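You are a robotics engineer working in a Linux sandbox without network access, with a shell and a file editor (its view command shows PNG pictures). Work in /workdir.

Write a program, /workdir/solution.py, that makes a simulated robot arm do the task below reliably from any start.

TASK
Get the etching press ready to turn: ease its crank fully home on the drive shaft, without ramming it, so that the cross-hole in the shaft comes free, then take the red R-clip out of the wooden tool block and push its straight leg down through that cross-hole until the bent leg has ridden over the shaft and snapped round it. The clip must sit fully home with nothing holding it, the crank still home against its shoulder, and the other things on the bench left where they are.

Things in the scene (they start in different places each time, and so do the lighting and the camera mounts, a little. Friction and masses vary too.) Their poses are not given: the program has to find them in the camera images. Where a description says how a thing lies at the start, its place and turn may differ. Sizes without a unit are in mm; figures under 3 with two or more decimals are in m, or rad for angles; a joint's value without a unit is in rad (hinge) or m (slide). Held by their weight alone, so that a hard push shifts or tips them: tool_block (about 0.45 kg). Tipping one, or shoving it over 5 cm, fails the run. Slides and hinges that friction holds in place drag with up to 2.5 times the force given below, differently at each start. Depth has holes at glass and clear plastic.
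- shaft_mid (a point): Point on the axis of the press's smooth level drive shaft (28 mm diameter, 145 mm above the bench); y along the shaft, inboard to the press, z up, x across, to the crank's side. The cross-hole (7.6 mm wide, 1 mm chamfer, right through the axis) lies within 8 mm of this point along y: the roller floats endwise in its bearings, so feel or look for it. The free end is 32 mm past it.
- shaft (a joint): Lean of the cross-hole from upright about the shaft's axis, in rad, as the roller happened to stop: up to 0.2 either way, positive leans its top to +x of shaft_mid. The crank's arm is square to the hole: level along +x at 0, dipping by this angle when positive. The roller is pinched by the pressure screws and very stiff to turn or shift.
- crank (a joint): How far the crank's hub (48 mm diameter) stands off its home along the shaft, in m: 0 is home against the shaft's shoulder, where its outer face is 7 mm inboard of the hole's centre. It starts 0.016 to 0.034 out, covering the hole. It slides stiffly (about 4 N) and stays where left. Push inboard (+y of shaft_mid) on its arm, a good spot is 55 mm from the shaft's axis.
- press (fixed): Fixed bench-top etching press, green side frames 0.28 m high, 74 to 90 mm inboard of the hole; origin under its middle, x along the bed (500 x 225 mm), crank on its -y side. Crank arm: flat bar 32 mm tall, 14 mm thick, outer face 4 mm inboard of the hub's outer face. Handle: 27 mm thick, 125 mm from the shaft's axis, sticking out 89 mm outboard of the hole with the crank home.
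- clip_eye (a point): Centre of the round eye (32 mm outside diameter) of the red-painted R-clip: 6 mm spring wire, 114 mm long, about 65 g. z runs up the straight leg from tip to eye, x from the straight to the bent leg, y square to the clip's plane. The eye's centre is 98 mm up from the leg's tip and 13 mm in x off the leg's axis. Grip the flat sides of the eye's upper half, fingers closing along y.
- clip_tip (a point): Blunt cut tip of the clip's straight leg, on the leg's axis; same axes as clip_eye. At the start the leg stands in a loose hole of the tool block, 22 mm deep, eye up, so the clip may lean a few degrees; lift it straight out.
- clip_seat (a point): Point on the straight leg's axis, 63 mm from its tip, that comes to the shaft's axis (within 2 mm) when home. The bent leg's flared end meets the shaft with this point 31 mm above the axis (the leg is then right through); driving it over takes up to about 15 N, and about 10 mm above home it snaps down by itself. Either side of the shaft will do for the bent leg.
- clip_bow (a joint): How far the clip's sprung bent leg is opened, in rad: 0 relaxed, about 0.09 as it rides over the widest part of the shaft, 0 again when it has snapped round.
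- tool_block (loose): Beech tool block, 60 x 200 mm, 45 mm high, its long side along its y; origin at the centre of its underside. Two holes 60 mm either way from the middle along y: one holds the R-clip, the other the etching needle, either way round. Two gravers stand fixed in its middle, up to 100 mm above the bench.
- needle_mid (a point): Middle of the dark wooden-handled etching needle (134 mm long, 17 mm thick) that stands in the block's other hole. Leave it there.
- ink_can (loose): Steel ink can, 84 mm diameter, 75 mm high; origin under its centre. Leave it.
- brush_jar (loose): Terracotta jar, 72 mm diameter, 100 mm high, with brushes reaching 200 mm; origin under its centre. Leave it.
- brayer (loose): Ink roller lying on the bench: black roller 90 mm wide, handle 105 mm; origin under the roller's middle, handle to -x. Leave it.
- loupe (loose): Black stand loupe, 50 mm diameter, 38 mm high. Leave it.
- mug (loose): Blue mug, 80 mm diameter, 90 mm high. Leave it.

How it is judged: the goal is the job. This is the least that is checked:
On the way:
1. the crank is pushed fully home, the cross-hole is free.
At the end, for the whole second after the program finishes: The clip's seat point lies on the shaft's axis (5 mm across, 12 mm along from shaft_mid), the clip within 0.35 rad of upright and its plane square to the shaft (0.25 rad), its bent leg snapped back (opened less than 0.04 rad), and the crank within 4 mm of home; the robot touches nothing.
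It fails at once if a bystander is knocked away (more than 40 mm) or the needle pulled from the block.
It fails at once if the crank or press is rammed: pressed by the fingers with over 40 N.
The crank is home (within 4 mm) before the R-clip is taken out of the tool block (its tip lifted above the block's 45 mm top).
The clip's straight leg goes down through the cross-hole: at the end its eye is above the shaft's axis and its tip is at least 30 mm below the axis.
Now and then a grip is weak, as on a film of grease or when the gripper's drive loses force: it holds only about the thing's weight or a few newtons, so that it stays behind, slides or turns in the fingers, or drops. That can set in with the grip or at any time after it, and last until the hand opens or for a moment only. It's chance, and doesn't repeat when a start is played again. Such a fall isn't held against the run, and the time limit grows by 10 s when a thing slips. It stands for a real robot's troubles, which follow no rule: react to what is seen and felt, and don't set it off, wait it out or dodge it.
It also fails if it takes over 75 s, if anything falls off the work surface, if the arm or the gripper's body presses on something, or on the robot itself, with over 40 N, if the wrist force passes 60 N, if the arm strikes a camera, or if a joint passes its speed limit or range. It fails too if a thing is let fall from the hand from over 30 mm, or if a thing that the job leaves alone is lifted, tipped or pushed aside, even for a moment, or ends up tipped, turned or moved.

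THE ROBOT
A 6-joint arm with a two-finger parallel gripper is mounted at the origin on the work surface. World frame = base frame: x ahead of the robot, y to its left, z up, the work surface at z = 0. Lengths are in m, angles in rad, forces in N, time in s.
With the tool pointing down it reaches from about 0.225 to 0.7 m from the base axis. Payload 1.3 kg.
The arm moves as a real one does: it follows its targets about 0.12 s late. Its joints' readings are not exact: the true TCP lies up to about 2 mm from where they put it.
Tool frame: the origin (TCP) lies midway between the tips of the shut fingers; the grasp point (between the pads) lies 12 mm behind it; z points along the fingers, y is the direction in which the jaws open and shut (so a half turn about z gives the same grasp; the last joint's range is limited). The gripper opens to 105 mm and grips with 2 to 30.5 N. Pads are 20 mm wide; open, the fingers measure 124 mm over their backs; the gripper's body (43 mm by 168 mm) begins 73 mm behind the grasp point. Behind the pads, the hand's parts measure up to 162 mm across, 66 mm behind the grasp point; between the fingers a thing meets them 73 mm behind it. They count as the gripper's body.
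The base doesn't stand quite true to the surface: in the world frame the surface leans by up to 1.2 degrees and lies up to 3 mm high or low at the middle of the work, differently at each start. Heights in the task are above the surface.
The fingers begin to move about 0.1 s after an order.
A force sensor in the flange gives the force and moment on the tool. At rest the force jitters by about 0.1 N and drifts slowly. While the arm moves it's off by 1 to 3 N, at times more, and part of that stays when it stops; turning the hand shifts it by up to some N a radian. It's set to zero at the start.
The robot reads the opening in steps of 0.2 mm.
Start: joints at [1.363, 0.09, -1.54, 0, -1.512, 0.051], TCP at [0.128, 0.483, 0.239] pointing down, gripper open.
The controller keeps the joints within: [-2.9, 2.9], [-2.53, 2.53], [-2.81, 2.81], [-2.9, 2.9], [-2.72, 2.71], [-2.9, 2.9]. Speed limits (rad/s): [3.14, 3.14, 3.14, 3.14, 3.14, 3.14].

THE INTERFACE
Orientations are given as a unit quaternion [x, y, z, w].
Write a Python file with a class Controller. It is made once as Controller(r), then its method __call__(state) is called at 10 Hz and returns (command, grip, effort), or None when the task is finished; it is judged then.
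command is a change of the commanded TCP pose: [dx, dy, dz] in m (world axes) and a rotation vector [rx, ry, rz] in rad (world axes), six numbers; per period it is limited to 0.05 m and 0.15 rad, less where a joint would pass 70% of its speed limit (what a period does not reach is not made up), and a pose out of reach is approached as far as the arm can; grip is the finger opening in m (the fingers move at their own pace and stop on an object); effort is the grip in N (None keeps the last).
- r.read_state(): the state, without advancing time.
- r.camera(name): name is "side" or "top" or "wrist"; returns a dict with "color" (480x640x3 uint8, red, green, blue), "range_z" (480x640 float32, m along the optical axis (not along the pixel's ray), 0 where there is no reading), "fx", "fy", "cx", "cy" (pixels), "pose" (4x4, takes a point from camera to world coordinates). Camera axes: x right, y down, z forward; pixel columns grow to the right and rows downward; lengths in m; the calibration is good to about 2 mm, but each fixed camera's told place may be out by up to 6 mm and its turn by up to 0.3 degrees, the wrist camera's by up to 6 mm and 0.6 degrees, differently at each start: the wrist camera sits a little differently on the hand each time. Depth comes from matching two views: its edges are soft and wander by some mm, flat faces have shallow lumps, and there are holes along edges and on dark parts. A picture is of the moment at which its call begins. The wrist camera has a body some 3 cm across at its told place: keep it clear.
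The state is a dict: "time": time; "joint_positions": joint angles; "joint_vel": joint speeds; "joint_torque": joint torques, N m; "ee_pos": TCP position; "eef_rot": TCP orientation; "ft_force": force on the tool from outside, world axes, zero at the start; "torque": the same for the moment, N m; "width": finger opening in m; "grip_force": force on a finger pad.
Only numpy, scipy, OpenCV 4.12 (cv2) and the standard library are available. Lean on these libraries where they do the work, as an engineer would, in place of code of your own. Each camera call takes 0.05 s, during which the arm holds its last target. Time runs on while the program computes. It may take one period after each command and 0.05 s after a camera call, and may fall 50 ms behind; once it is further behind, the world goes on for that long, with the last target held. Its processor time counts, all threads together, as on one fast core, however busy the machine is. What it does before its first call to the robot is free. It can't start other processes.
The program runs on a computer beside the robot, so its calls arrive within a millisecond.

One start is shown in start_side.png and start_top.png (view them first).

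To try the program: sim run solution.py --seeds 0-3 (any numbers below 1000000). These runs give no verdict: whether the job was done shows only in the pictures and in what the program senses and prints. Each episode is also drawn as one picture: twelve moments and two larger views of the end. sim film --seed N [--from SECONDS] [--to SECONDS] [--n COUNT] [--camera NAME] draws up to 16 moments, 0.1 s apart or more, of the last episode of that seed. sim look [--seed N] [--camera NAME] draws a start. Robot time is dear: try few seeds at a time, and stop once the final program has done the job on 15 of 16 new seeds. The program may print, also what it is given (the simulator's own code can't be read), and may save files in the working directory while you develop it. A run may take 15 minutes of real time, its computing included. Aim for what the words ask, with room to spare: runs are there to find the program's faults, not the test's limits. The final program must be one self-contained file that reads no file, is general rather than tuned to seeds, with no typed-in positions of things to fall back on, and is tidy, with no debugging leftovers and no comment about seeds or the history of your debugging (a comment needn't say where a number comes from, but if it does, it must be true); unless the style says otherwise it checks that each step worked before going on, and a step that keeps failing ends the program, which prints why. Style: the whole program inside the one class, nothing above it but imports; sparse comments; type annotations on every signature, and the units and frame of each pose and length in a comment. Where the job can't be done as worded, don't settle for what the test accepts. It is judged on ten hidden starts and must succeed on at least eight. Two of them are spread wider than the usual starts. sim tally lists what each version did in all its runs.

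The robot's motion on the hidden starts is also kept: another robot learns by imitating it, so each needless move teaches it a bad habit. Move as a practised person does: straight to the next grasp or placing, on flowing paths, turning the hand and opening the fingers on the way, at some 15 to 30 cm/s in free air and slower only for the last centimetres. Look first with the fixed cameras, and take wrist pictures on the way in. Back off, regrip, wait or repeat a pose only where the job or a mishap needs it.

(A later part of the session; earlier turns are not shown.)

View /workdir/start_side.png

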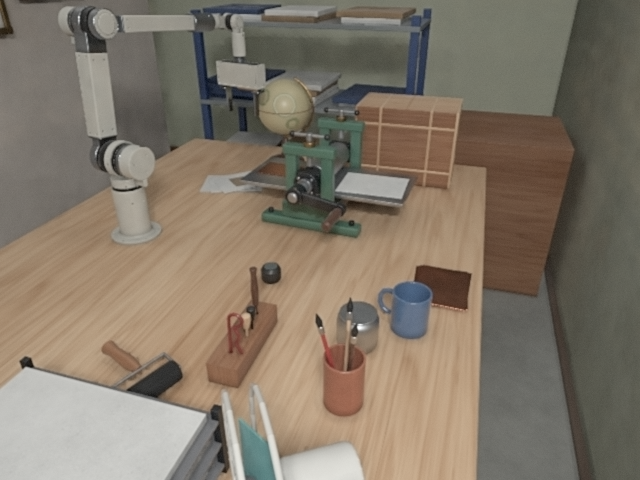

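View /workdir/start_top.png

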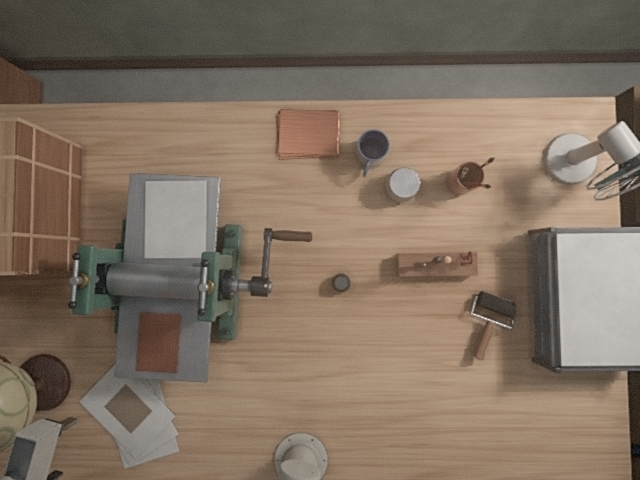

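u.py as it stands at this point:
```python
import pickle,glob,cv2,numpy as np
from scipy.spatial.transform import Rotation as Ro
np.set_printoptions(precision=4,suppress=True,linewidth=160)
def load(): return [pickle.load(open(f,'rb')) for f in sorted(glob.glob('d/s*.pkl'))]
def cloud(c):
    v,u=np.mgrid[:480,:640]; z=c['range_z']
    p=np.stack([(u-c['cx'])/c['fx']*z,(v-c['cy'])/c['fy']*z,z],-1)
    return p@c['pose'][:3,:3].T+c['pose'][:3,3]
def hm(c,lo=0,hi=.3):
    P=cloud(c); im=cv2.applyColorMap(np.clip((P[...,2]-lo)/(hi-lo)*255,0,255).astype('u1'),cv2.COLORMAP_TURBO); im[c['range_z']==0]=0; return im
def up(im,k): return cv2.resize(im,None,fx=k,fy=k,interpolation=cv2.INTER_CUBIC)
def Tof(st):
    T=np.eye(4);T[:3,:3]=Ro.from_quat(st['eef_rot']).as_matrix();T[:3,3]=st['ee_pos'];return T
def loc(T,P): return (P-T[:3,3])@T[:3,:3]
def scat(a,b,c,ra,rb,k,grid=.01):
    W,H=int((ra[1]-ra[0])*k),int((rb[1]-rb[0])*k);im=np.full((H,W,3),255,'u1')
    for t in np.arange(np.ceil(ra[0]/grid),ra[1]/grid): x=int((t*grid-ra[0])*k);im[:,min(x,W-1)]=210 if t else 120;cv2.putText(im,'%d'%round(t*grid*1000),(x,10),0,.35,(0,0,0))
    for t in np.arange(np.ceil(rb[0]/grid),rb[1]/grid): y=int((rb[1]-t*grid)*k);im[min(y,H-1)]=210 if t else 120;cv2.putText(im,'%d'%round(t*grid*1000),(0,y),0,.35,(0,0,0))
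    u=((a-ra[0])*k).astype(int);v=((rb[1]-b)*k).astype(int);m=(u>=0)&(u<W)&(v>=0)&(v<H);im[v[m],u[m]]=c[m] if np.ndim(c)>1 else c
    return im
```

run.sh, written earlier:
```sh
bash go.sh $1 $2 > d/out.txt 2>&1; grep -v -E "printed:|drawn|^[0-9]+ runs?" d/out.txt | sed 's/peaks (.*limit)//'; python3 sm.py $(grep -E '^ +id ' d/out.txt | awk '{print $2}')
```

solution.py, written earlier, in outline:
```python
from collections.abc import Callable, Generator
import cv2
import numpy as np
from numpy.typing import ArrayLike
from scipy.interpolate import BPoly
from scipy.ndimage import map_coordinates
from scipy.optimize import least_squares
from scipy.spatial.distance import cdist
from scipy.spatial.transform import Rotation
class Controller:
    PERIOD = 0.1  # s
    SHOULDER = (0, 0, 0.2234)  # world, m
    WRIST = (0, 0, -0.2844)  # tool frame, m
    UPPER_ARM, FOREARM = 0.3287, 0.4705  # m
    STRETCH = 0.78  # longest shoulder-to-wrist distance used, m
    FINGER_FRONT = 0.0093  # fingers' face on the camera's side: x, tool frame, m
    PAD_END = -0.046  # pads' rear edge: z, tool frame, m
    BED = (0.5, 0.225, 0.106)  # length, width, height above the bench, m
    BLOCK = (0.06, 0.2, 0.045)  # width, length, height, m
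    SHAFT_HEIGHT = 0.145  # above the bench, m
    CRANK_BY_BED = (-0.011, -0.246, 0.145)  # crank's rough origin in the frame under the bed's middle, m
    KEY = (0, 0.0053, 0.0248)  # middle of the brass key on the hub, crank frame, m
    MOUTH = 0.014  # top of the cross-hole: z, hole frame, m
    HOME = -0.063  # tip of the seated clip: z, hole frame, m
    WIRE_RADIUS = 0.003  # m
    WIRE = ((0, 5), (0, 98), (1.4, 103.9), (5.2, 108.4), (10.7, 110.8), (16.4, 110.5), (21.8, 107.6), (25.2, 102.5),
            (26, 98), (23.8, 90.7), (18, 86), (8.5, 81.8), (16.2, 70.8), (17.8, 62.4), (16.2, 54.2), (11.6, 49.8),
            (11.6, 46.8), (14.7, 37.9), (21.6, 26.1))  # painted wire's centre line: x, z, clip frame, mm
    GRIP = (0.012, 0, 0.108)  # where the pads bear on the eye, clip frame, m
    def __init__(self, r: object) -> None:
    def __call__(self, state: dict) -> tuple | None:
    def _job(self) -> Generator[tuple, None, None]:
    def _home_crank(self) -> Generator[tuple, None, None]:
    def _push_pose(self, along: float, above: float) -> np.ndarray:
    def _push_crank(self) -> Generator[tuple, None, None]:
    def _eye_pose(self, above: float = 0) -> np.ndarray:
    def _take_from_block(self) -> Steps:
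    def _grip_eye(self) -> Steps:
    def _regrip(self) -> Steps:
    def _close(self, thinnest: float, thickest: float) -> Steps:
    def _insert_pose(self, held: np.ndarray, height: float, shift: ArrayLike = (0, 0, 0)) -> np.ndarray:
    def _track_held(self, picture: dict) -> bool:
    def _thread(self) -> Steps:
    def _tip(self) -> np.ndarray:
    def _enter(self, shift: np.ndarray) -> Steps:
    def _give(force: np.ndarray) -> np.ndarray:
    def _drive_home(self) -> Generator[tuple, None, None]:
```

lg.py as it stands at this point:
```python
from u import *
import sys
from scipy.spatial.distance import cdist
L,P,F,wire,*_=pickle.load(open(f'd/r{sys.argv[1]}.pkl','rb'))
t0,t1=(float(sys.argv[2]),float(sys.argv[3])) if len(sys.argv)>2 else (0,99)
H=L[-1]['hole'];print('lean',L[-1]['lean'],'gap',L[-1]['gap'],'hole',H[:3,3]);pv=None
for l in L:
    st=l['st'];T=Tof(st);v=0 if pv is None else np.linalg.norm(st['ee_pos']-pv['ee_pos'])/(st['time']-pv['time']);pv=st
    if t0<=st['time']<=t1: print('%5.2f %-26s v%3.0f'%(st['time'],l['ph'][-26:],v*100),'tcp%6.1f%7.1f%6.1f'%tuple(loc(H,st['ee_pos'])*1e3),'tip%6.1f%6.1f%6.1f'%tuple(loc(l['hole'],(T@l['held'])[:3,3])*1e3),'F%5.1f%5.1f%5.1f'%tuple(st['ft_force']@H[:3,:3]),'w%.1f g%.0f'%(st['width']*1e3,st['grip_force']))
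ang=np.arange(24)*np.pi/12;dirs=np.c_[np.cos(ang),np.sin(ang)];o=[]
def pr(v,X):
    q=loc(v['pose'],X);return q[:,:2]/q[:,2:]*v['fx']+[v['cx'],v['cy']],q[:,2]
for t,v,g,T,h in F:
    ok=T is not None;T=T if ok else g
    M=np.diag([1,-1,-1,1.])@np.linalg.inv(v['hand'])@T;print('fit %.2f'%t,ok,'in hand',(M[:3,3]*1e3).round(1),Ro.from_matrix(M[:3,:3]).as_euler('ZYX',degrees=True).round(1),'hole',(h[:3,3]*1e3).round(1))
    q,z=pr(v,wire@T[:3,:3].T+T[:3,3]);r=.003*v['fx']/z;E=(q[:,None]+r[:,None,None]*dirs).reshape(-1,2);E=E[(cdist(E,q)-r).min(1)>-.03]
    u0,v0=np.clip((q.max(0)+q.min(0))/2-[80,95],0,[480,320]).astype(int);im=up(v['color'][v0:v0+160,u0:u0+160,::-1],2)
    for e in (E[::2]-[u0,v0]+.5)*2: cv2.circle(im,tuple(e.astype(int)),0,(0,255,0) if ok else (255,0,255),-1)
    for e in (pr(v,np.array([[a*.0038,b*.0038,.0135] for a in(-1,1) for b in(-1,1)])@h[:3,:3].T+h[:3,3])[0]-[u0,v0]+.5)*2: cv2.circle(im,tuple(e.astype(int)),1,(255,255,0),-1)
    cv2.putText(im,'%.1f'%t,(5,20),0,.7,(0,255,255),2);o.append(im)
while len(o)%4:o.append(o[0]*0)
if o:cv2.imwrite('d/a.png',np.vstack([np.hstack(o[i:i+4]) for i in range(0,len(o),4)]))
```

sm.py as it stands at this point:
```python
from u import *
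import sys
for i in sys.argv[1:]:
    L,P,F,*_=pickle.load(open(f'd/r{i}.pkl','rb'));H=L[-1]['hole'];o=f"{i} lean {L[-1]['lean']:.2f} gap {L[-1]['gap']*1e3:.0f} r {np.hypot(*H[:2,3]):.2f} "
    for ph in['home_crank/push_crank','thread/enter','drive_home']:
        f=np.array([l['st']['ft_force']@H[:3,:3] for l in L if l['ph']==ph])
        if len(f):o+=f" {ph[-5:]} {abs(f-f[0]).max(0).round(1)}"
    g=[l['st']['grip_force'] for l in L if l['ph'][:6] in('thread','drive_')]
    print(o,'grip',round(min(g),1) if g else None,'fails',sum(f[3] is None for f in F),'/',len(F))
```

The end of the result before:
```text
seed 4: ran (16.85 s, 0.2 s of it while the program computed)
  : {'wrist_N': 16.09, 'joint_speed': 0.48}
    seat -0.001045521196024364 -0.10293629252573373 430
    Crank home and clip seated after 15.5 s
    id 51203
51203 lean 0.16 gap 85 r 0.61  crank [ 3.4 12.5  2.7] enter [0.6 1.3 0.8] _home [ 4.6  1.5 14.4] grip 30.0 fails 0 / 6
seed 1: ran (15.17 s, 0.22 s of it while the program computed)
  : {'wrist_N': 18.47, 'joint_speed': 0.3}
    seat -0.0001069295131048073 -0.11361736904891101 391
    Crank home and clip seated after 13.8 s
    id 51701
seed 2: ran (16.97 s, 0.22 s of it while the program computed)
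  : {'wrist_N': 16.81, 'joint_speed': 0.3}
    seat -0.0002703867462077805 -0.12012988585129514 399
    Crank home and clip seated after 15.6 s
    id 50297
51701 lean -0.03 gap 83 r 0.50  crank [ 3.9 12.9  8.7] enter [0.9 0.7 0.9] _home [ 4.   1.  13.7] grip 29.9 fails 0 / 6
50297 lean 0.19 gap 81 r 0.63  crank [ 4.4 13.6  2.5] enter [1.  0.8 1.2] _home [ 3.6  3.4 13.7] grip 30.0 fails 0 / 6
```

```bash
cd /workdir; ls -t pics | head -3; cp pics/$(ls -t pics | grep _4.png | head -1) d/f.png
cat > drop.py <<'E'
    def hook(s,st,o):
        if not hasattr(s,'n'): s.n=0;s.k=0
        if o is not None and s.phase()=='thread/glide' or 0<s.n<99:
            s.n+=1
            when=[2,5,9,13,1,16][s.id%6]
            if when<=s.n<when+2 and o is not None:
                if s.n==when: print('staged drop at',st['time'])
                return o[0],.02,o[2]
            if s.n>=when+2: s.n=99
        return o
E
bash run.sh 8-10 drop.py
```

View /workdir/d/f.png

```text
film_22_2.png
film_22_1.png
film_20_4.png
seed 8: ran (14.22 s, 0.67 s of it while the program computed)
  : {'wrist_N': 18.34, 'joint_speed': 0.43}
    staged drop at 9.775
    11.0 s: the clip is not seated but at the bench; taking it again
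    Stopped at 12.6 s: the clip lies where the fingers cannot get at it
    id 53676
seed 9: ran (11.32 s, 0.23 s of it while the program computed)
  : {'wrist_N': 21.72, 'joint_speed': 0.31}
    Stopped at 10.0 s: the crank does not go home
    id 52348
seed 10: ran (52.99 s, 1.59 s of it while the program computed)
  : {'wrist_N': 35.47, 'joint_speed': 0.69}
    staged drop at 9.5667
    10.9 s: the clip is not seated but at the bench; taking it again
    22.0 s: the clip is not seated but at the bench; taking it again
    28.7 s: the clip is not seated but at the bench; taking it again
    38.1 s: the clip is not seated but at the bench; taking it again
    seat -0.0021940420836153857 0.1587223542881341 569
    Crank home and clip seated after 51.6 s
    id 55020
53676 lean -0.05 gap 74 r 0.58  crank [ 5.7 14.6  6. ] grip 0.0 fails 1 / 6
52348 lean -0.15 gap 74 r 0.53  crank [ 2.7 14.3  9.7] grip None fails 0 / 0
55020 lean -0.15 gap 78 r 0.63  crank [ 2.7 13.9  7. ] enter [0.7 0.9 0.9] _home [ 5.1  1.3 15.7] grip 0.0 fails 2 / 24
```

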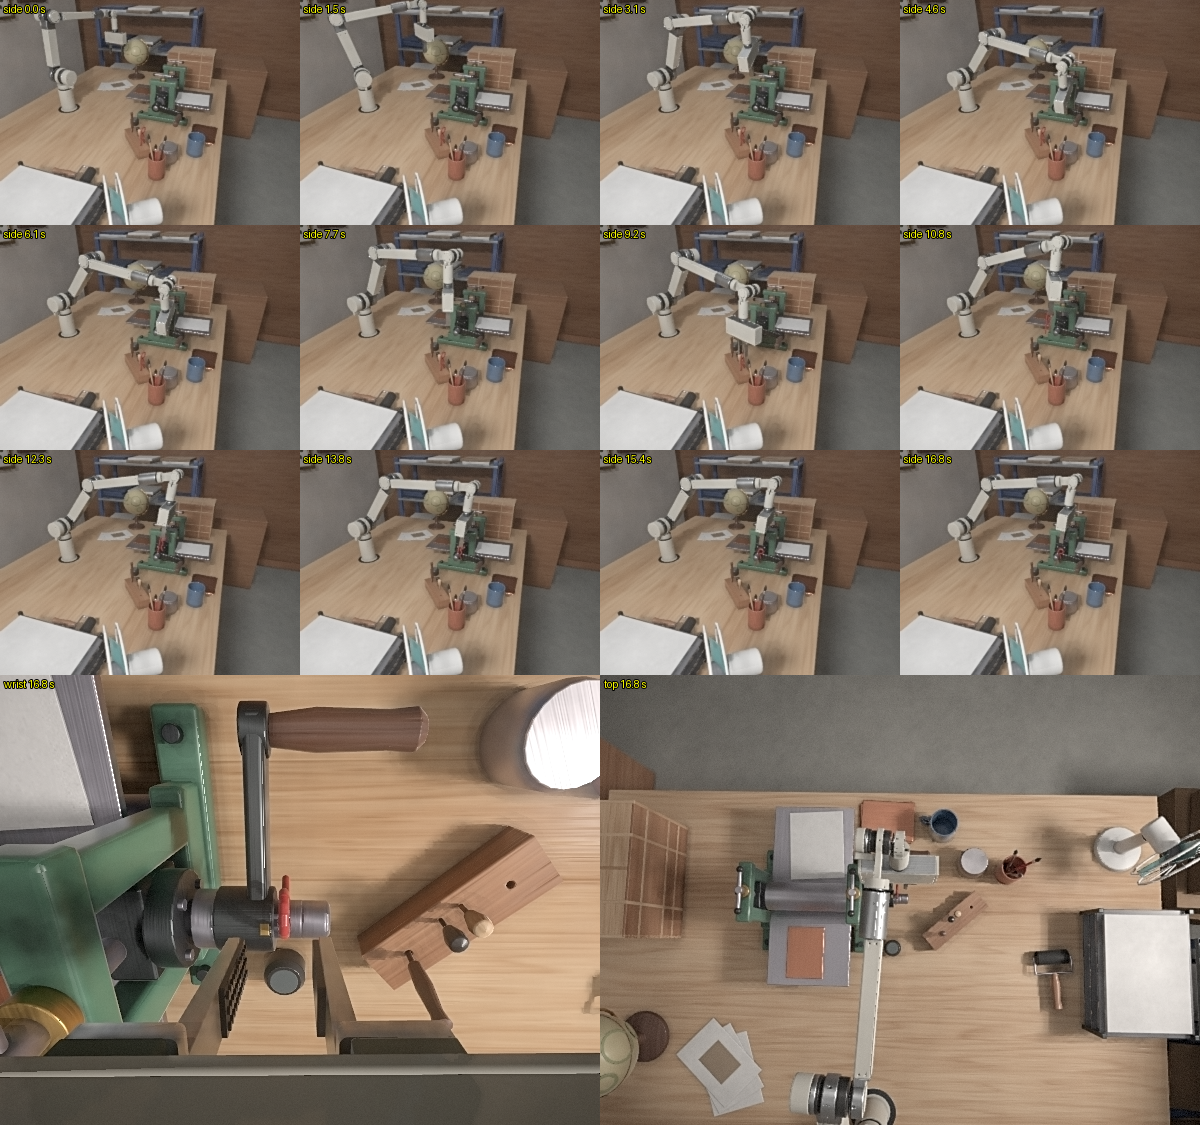

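```bash
cd /workdir; cat > wp.py <<'E'
from u import *
import sys
L,P,F,*_=pickle.load(open(f'd/r{sys.argv[1]}.pkl','rb'));t0,t1=float(sys.argv[2]),float(sys.argv[3]);o=[]
for n,c,st in P:
    if t0<=st['time']<=t1:
        im=c['color'][...,::-1].copy();cv2.putText(im,'%.1f'%st['time'],(5,20),0,.7,(0,255,255),2);o.append(im if len(sys.argv)<5 else cv2.resize(im,None,fx=.6,fy=.6,interpolation=cv2.INTER_AREA))
k=3 if len(sys.argv)<5 else 5
while len(o)%k:o.append(o[0]*0)
cv2.imwrite('d/b.png',np.vstack([np.hstack(o[i:i+k]) for i in range(0,len(o),k)]))
E
cat >> u.py <<'E'
def replay(i):
    from solution import Controller
    L,P,F,wire,bench,mount,told=pickle.load(open(f'd/r{i}.pkl','rb'))
    class Rb:
        def camera(s,n): return dict(s.p)
    c=Controller(Rb());c.state=P[0][2];c.robot.p=P[0][1];c._calibrate_wrist();c.robot.p=P[1][1];c._survey()
    def pic(k): c.robot.p=P[k][1];c.state=P[k][2];return c._wrist_picture()
    return c,L,P,pic
E
python3 wp.py 52348 1 20; cp d/b.png d/c.png; python3 wp.py 53676 9 20; python3 - <<'E'
from u import *
c,L,P,pic=replay(52348)
for k in range(2,len(P)):
    p=pic(k)
    if k==3:c.crank=c.crank@c._pose((0,.02,0))
    print(c._fit_crank(p,True),c.crank[:3,3],c.lean,c._fit_key(p),c.crank[:3,3],c._bare_shaft(p))
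    colour=c._sample(p,c._out(c.crank,np.zeros((1,1,3))+c.KEY));print(colour)
E
```

View /workdir/d/c.png

View /workdir/d/b.png

```text
True [0.5174 0.1164 0.1432] -0.15188911306555988 True [0.5188 0.1143 0.1433] 0.016999999999999973
[[[140. 113.  70.]]]
True [0.5135 0.1367 0.1432] -0.14989723533684277 True [0.5133 0.1351 0.1431] 0.020999999999999977
[[[127. 101.  60.]]]
True [0.5135 0.1366 0.143 ] -0.1512575718079022 True [0.5133 0.1352 0.1429] 0.020499999999999977
[[[127. 102.  60.]]]
True [0.5135 0.1365 0.1429] -0.1519308481228058 True [0.5131 0.1353 0.1429] 0.019999999999999976
[[[126. 100.  60.]]]
```

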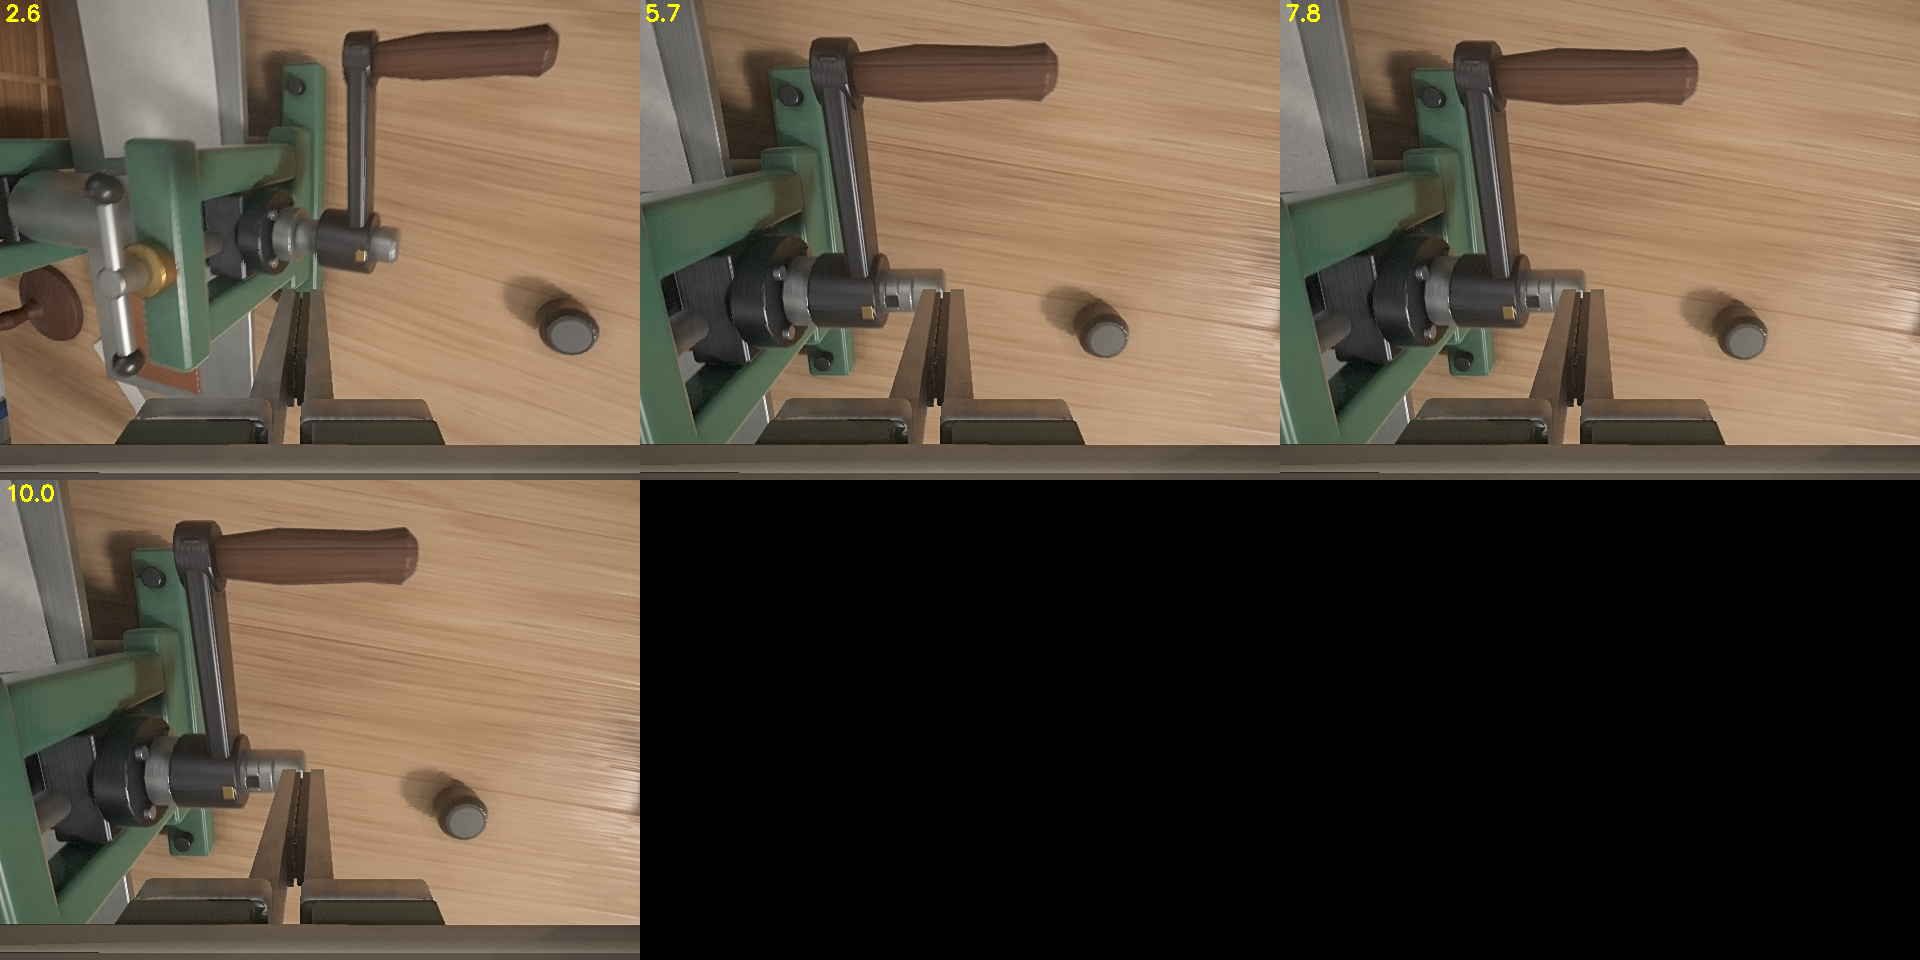

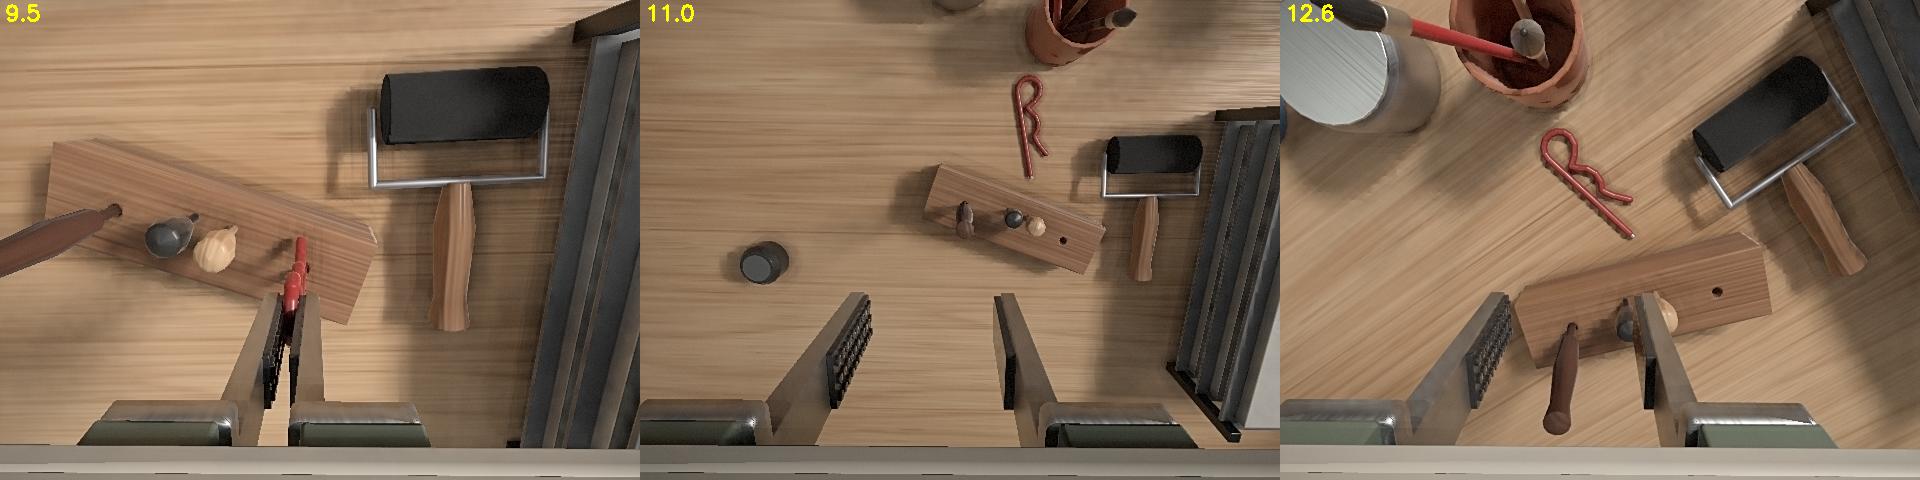

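```bash
cd /workdir; python3 wp.py 55020 9 60 s; python3 lg.py 55020 10 48 | awk 'NR%4==0 || /^fit/' | cut -c1-125 | sed 's/tip.*F/F/'
```

View /workdir/d/b.png

```text
10.27 find_clip/glide            v 23 tcp -33.9 -183.2 170.8 F -0.3  0.5  1.1 w14.6 g0
10.67 find_clip/glide            v  5 tcp -24.4 -165.8 198.2 F  0.9  1.0 -0.7 w49.9 g0
11.23 ake_from_bench/swing/glide v  7 tcp -20.5 -161.3 200.0 F  2.1  1.2  0.9 w49.9 g0
11.63 ake_from_bench/swing/glide v 27 tcp -28.8 -172.2 115.9 F  1.5  2.8  0.5 w49.9 g0
12.03 ake_from_bench/swing/glide v 17 tcp -37.6 -187.3  24.3 F  2.6  2.7 -1.3 w49.9 g0
12.43 ake_from_bench/swing/glide v  1 tcp -41.2 -189.3   1.0 F  2.3  1.6  0.2 w49.9 g0
13.07 ake_from_bench/swing/glide v  2 tcp -41.5 -189.7  -5.4 F  2.9  2.9 -0.5 w43.9 g0
13.47 ake_from_bench/swing/glide v  2 tcp -38.8 -186.8 -11.1 F  4.1  0.0  0.0 w43.9 g0
13.87 ake_from_bench/swing/glide v  2 tcp -33.3 -183.0 -14.0 F  3.6  0.2 -0.7 w43.9 g0
14.27 ake_from_bench/swing/glide v  3 tcp -25.7 -177.5 -14.3 F  3.5  1.0 -1.0 w43.9 g0
14.67 ake_from_bench/swing/glide v  8 tcp -15.5 -163.6 -29.5 F  3.9  1.0 -1.0 w43.9 g0
15.07 ake_from_bench/swing/glide v  8 tcp -10.0 -154.5 -58.7 F  4.0 -1.1  0.3 w43.9 g0
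15.47 ake_from_bench/swing/glide v  8 tcp -13.5 -157.2 -90.1 F  3.2 -1.1  0.1 w43.9 g0
15.87 rom_bench/touch_down/glide v  1 tcp -17.0 -162.5-105.6 F  4.2 -1.7 -0.4 w43.9 g0
16.32 rom_bench/touch_down/glide v  8 tcp -24.7 -173.4-125.1 F  3.7 -1.4 -0.5 w43.9 g0
16.72 take_from_bench/touch_down v  1 tcp -26.7 -176.9-133.1 F  3.5 -1.4  0.0 w43.9 g0
17.12 take_from_bench/close      v  0 tcp -27.2 -177.0-135.7 F  2.8 -0.9  4.4 w43.9 g2
17.52 take_from_bench/glide      v  3 tcp -29.4 -176.3-133.7 F  3.6 -1.3 -2.0 w29.0 g29
17.92 ake_from_bench/swing/glide v 16 tcp  -8.6 -154.5 -78.2 F  4.9 -2.6 -2.6 w29.0 g29
18.37 ake_from_bench/swing/glide v 29 tcp  -1.7 -149.2   2.4 F  3.5 -1.3 -1.3 w29.0 g29
18.77 ake_from_bench/swing/glide v 28 tcp -45.3 -170.2 101.5 F  2.8 -0.2 -2.1 w29.0 g29
19.17 ake_from_bench/swing/glide v 28 tcp-141.8 -206.0 121.7 F  1.5  0.3 -1.3 w29.0 g29
19.57 ake_from_bench/swing/glide v 28 tcp-214.9 -232.1  45.6 F  4.1 -1.0 -0.6 w29.0 g29
19.97 ake_from_bench/swing/glide v 19 tcp-239.4 -251.5 -43.3 F  3.8 -2.0 -0.8 w29.0 g29
20.37 rom_bench/touch_down/glide v  2 tcp-245.2 -261.9 -73.8 F  4.3 -0.7 -1.6 w29.0 g29
20.77 take_from_bench/touch_down v  8 tcp-251.6 -263.2 -97.2 F  4.4 -1.0 -2.4 w29.0 g29
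21.17 take_from_bench/let_go     v  0 tcp-252.0 -263.9-100.6 F -4.8 13.8 30.7 w29.2 g35
21.57 ke_from_bench/let_go/glide v 12 tcp-256.0 -256.8 -87.4 F  5.0 -0.3 -1.1 w41.1 g0
21.97 ake_from_bench/swing/glide v  9 tcp-253.5 -232.0 -38.2 F  4.2 -1.1 -0.5 w41.1 g0
22.61 ake_from_bench/swing/glide v  7 tcp-250.1 -235.2 -13.0 F  3.0 -0.3 -1.1 w49.9 g0
23.01 ake_from_bench/swing/glide v  8 tcp-251.0 -254.2  10.3 F  4.0  1.1 -0.1 w49.9 g0
23.41 ake_from_bench/swing/glide v  7 tcp-249.6 -268.9  37.8 F  2.3  1.3 -0.7 w49.9 g0
23.81 ake_from_bench/swing/glide v  5 tcp-249.1 -276.6  46.1 F  2.4  1.9 -0.4 w49.9 g0
24.44 ake_from_bench/swing/glide v  0 tcp-253.4 -277.1  30.1 F  2.6  2.1  0.6 w49.9 g0
24.84 ake_from_bench/swing/glide v 10 tcp-256.7 -294.1  -0.6 F  4.1  1.8 -0.7 w18.0 g0
25.24 ake_from_bench/swing/glide v 10 tcp-251.2 -330.2 -14.4 F  3.7  1.2 -0.7 w18.0 g0
25.64 ake_from_bench/swing/glide v  9 tcp-248.0 -359.2 -34.2 F  4.6  0.6 -1.1 w18.0 g0
26.04 take_from_bench/swing      v  9 tcp-250.9 -349.6 -66.8 F  3.9  2.1  0.1 w18.0 g0
26.49 rom_bench/touch_down/glide v  5 tcp-251.6 -343.5 -76.7 F  3.5 -0.1 -0.4 w18.0 g0
26.89 take_from_bench/touch_down v  2 tcp-254.6 -330.6 -95.4 F  4.1  0.1 -0.6 w18.0 g0
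27.29 take_from_bench/touch_down v  1 tcp-255.3 -330.7 -99.5 F  4.1  1.0  0.3 w18.0 g0
27.69 take_from_bench/close      v  0 tcp-254.9 -330.8-100.2 F  6.8  0.7  1.3 w5.2 g7
28.09 ke_from_bench/let_go/glide v  3 tcp-261.5 -330.9 -98.7 F-10.3 -2.2 17.1 w28.2 g8
28.49 ke_from_bench/let_go/glide v 17 tcp-244.3 -347.5 -54.2 F  4.6  0.9 -1.0 w29.9 g0
29.12 ake_from_bench/swing/glide v  6 tcp-236.1 -358.2 -20.8 F  4.5  0.5 -2.4 w43.6 g0
29.52 ake_from_bench/swing/glide v  9 tcp-239.9 -332.3   2.1 F  4.2  0.4 -0.7 w49.9 g0
29.93 ake_from_bench/swing/glide v  9 tcp-245.2 -304.2  22.5 F  3.0  1.3 -0.8 w49.9 g0
30.32 ake_from_bench/swing/glide v  9 tcp-247.6 -282.5  49.4 F  3.9  1.1 -1.3 w49.9 g0
30.73 take_from_bench/swing      v  6 tcp-253.2 -275.0  36.1 F  2.3  1.8  0.1 w49.9 g0
31.36 ake_from_bench/swing/glide v  6 tcp-253.0 -275.6  27.0 F  3.8  3.2 -0.4 w35.9 g0
31.76 ake_from_bench/swing/glide v 10 tcp-255.8 -295.0  -4.6 F  2.8  2.0 -0.3 w18.0 g0
32.16 ake_from_bench/swing/glide v  9 tcp-250.0 -328.4 -19.5 F  4.0  1.0  0.1 w18.0 g0
32.56 ake_from_bench/swing/glide v  9 tcp-248.1 -341.6 -49.9 F  4.2 -0.9 -0.1 w18.0 g0
32.96 rom_bench/touch_down/glide v  1 tcp-251.3 -341.9 -73.0 F  4.1 -0.1 -0.1 w18.0 g0
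33.41 rom_bench/touch_down/glide v  8 tcp-254.1 -342.5 -95.0 F  3.7  0.5 -0.9 w18.0 g0
33.81 take_from_bench/touch_down v  1 tcp-254.4 -342.2-103.3 F  3.0 -0.1  4.2 w18.0 g2
34.21 take_from_bench/glide      v  0 tcp-255.6 -342.1-103.3 F  2.2 -2.0  2.4 w4.9 g30
34.61 take_from_bench/glide      v 15 tcp-250.3 -339.9 -56.9 F  3.7  1.4 -1.0 w4.9 g30
35.06 ake_from_bench/swing/glide v 23 tcp-239.3 -345.5  12.1 F  3.1  0.7 -2.1 w4.9 g30
35.46 ake_from_bench/swing/glide v 27 tcp-212.0 -408.7  18.1 F  4.3 -1.0 -2.6 w4.9 g30
35.86 ake_from_bench/swing/glide v 14 tcp-219.2 -418.8 -61.0 F  4.3 -1.0 -1.8 w4.9 g30
36.26 rom_bench/touch_down/glide v  1 tcp-223.2 -419.4 -77.5 F  3.7 -0.1 -0.1 w4.9 g30
36.66 take_from_bench/touch_down v  5 tcp-230.2 -419.1-103.8 F  4.6 -0.2 -0.9 w4.9 g30
37.06 take_from_bench/touch_down v  1 tcp-229.4 -419.9-107.0 F  3.7  0.7  4.1 w4.9 g30
37.46 ke_from_bench/let_go/glide v  1 tcp-232.0 -421.4-106.7 F -1.6 -1.5  9.0 w28.6 g4
37.86 ke_from_bench/let_go/glide v 18 tcp-225.2 -420.0 -58.2 F  4.2  0.2 -0.4 w29.9 g0
38.48 ake_from_bench/swing/glide v  6 tcp-218.3 -417.1 -23.4 F  3.4  0.1 -0.8 w43.6 g0
38.88 ake_from_bench/swing/glide v 10 tcp-218.5 -390.4   5.7 F  2.9  0.5  0.1 w49.9 g0
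39.27 ake_from_bench/swing/glide v 10 tcp-221.4 -363.5  34.7 F  1.6  1.3 -0.3 w49.9 g0
39.67 take_from_bench/swing      v  8 tcp-226.5 -351.0  36.3 F  2.5  0.9 -1.6 w49.9 g0
40.29 ake_from_bench/swing/glide v  7 tcp-227.9 -346.3  21.2 F  3.8  0.8 -0.4 w44.9 g0
40.69 ake_from_bench/swing/glide v  9 tcp-226.6 -314.6   5.3 F  3.9  0.8  1.0 w43.9 g0
41.09 ake_from_bench/swing/glide v  7 tcp-226.5 -294.4 -19.1 F  3.8 -0.1  0.1 w43.9 g0
41.49 ake_from_bench/swing/glide v  9 tcp-227.1 -302.5 -52.8 F  3.8 -1.4 -0.9 w43.9 g0
41.89 take_from_bench/swing      v  3 tcp-227.8 -317.5 -75.9 F  4.1 -1.2 -0.7 w43.9 g0
42.34 rom_bench/touch_down/glide v  8 tcp-229.0 -328.1 -87.6 F  3.6 -1.1 -1.0 w43.9 g0
42.74 take_from_bench/touch_down v  1 tcp-226.4 -339.2 -98.9 F  3.7 -0.9 -0.2 w43.9 g0
43.14 take_from_bench/touch_down v  1 tcp-226.3 -339.2-102.4 F  3.8 -0.2  1.6 w43.9 g1
43.54 take_from_bench/glide      v  1 tcp-225.0 -339.3-102.6 F  4.9 -0.5  1.2 w30.5 g31
43.94 take_from_bench/glide      v 15 tcp-225.5 -319.1 -75.7 F  4.1  0.2 -1.7 w30.1 g30
44.39 ake_from_bench/swing/glide v 14 tcp-224.8 -287.8 -26.0 F  2.2 -3.6 -2.0 w30.1 g30
44.79 ake_from_bench/swing/glide v 21 tcp-200.2 -271.2  50.0 F  5.9 -0.0 -0.1 w29.9 g30
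45.19 ake_from_bench/swing/glide v 21 tcp-157.6 -243.8 119.0 F  2.4 -1.0 -1.0 w29.9 g30
45.59 ake_from_bench/swing/glide v 20 tcp-100.0 -204.5 162.3 F  4.9  0.6 -1.0 w29.9 g30
45.99 ake_from_bench/swing/glide v 20 tcp -36.5 -161.3 184.1 F  3.9  0.0  1.0 w29.9 g30
46.39 ake_from_bench/swing/glide v 17 tcp  10.6 -103.5 184.8 F  5.1  1.3  1.1 w29.9 g30
46.79 thread/glide               v  0 tcp  11.8  -85.3 167.5 F  4.5  0.7 -0.2 w29.9 g30
47.19 thread/glide               v 14 tcp  17.2  -66.3 181.9 F  4.7  1.4  1.2 w29.9 g30
47.64 thread/glide               v 12 tcp  13.9  -11.1 133.2 F  4.2  1.8 -0.4 w29.9 g30
fit 7.82 True in hand [ -14.1   -2.7 -158.2] [20.   1.3 -0.7] hole [632.1  35.9 143. ]
fit 8.27 True in hand [ -13.     0.7 -141.4] [5.8 0.7 0.3] hole [632.1  35.9 143. ]
fit 9.32 True in hand [-12.4  -0.7 -95.5] [-2.7  0.5 -0.3] hole [632.1  35.9 143. ]
fit 10.87 True in hand [ -57.   -75.7 -343.2] [-45.1   3.2 -92.2] hole [632.1  35.9 143. ]
fit 12.43 True in hand [  -9.   -61.9 -137.1] [-19.4  -0.9 -89.4] hole [632.1  35.9 143. ]
fit 15.87 True in hand [ 82.5 -11.8 -70.7] [ 90.4   0.1 -67. ] hole [632.1  35.9 143. ]
fit 17.92 True in hand [ 78.4 -11.7 -39.9] [ 91.1   0.9 -63.2] hole [632.1  35.9 143. ]
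fit 17.92 True in hand [ 78.4 -11.7 -39.9] [ 91.5   1.6 -62.9] hole [632.1  35.9 143. ]
fit 21.97 True in hand [  78.5   -6.1 -111.6] [ 90.7   1.2 -63.4] hole [632.1  35.9 143. ]
fit 24.11 True in hand [  47.   -61.4 -135.3] [ 29.3  -2.8 -89.3] hole [632.1  35.9 143. ]
fit 26.24 True in hand [ 14.8   0.1 -25.9] [  86.5    5.5 -115.2] hole [632.1  35.9 143. ]
fit 28.69 True in hand [ 20.8   0.9 -68.7] [  92.4   -3.7 -111.6] hole [632.1  35.9 143. ]
fit 30.93 True in hand [  47.7  -63.2 -137.6] [ 29.2  -2.1 -89.3] hole [632.1  35.9 143. ]
fit 32.96 False in hand [ 10.3   0.2 -32.2] [ 90.   -0.1 -90.1] hole [632.1  35.9 143. ]
fit 34.71 False in hand [  9.7 -11.9  -1.5] [ 90.   -0.2 -90. ] hole [632.1  35.9 143. ]
fit 38.06 True in hand [  9.5   2.6 -72.6] [ 90.3   0.  -89.8] hole [632.1  35.9 143. ]
fit 39.88 True in hand [  57.   -57.9 -136.5] [ 38.   -2.1 -89.1] hole [632.1  35.9 143. ]
fit 41.99 True in hand [ 72.6 -11.7 -89.8] [ 91.8   1.8 -53.9] hole [632.1  35.9 143. ]
fit 44.14 True in hand [ 64.9 -16.  -62.1] [ 88.    0.1 -49.2] hole [632.1  35.9 143. ]
fit 44.14 True in hand [ 64.9 -15.9 -62.1] [ 88.2   0.3 -49.1] hole [632.1  35.9 143. ]
fit 47.29 True in hand [ 68.4 -16.  -57.9] [ 87.7  -0.5 -52.4] hole [632.1  35.9 143. ]
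fit 47.29 True in hand [ 68.4 -16.  -57.9] [ 87.5  -0.7 -52.4] hole [632.1  35.9 143. ]
fit 47.64 True in hand [ 68.8 -16.  -57.4] [ 87.7  -0.6 -52.9] hole [633.5  37.3 143.3]
fit 48.99 True in hand [ 68.3 -15.9 -58.1] [ 88.8   0.7 -52.1] hole [633.7  36.3 143.9]
```

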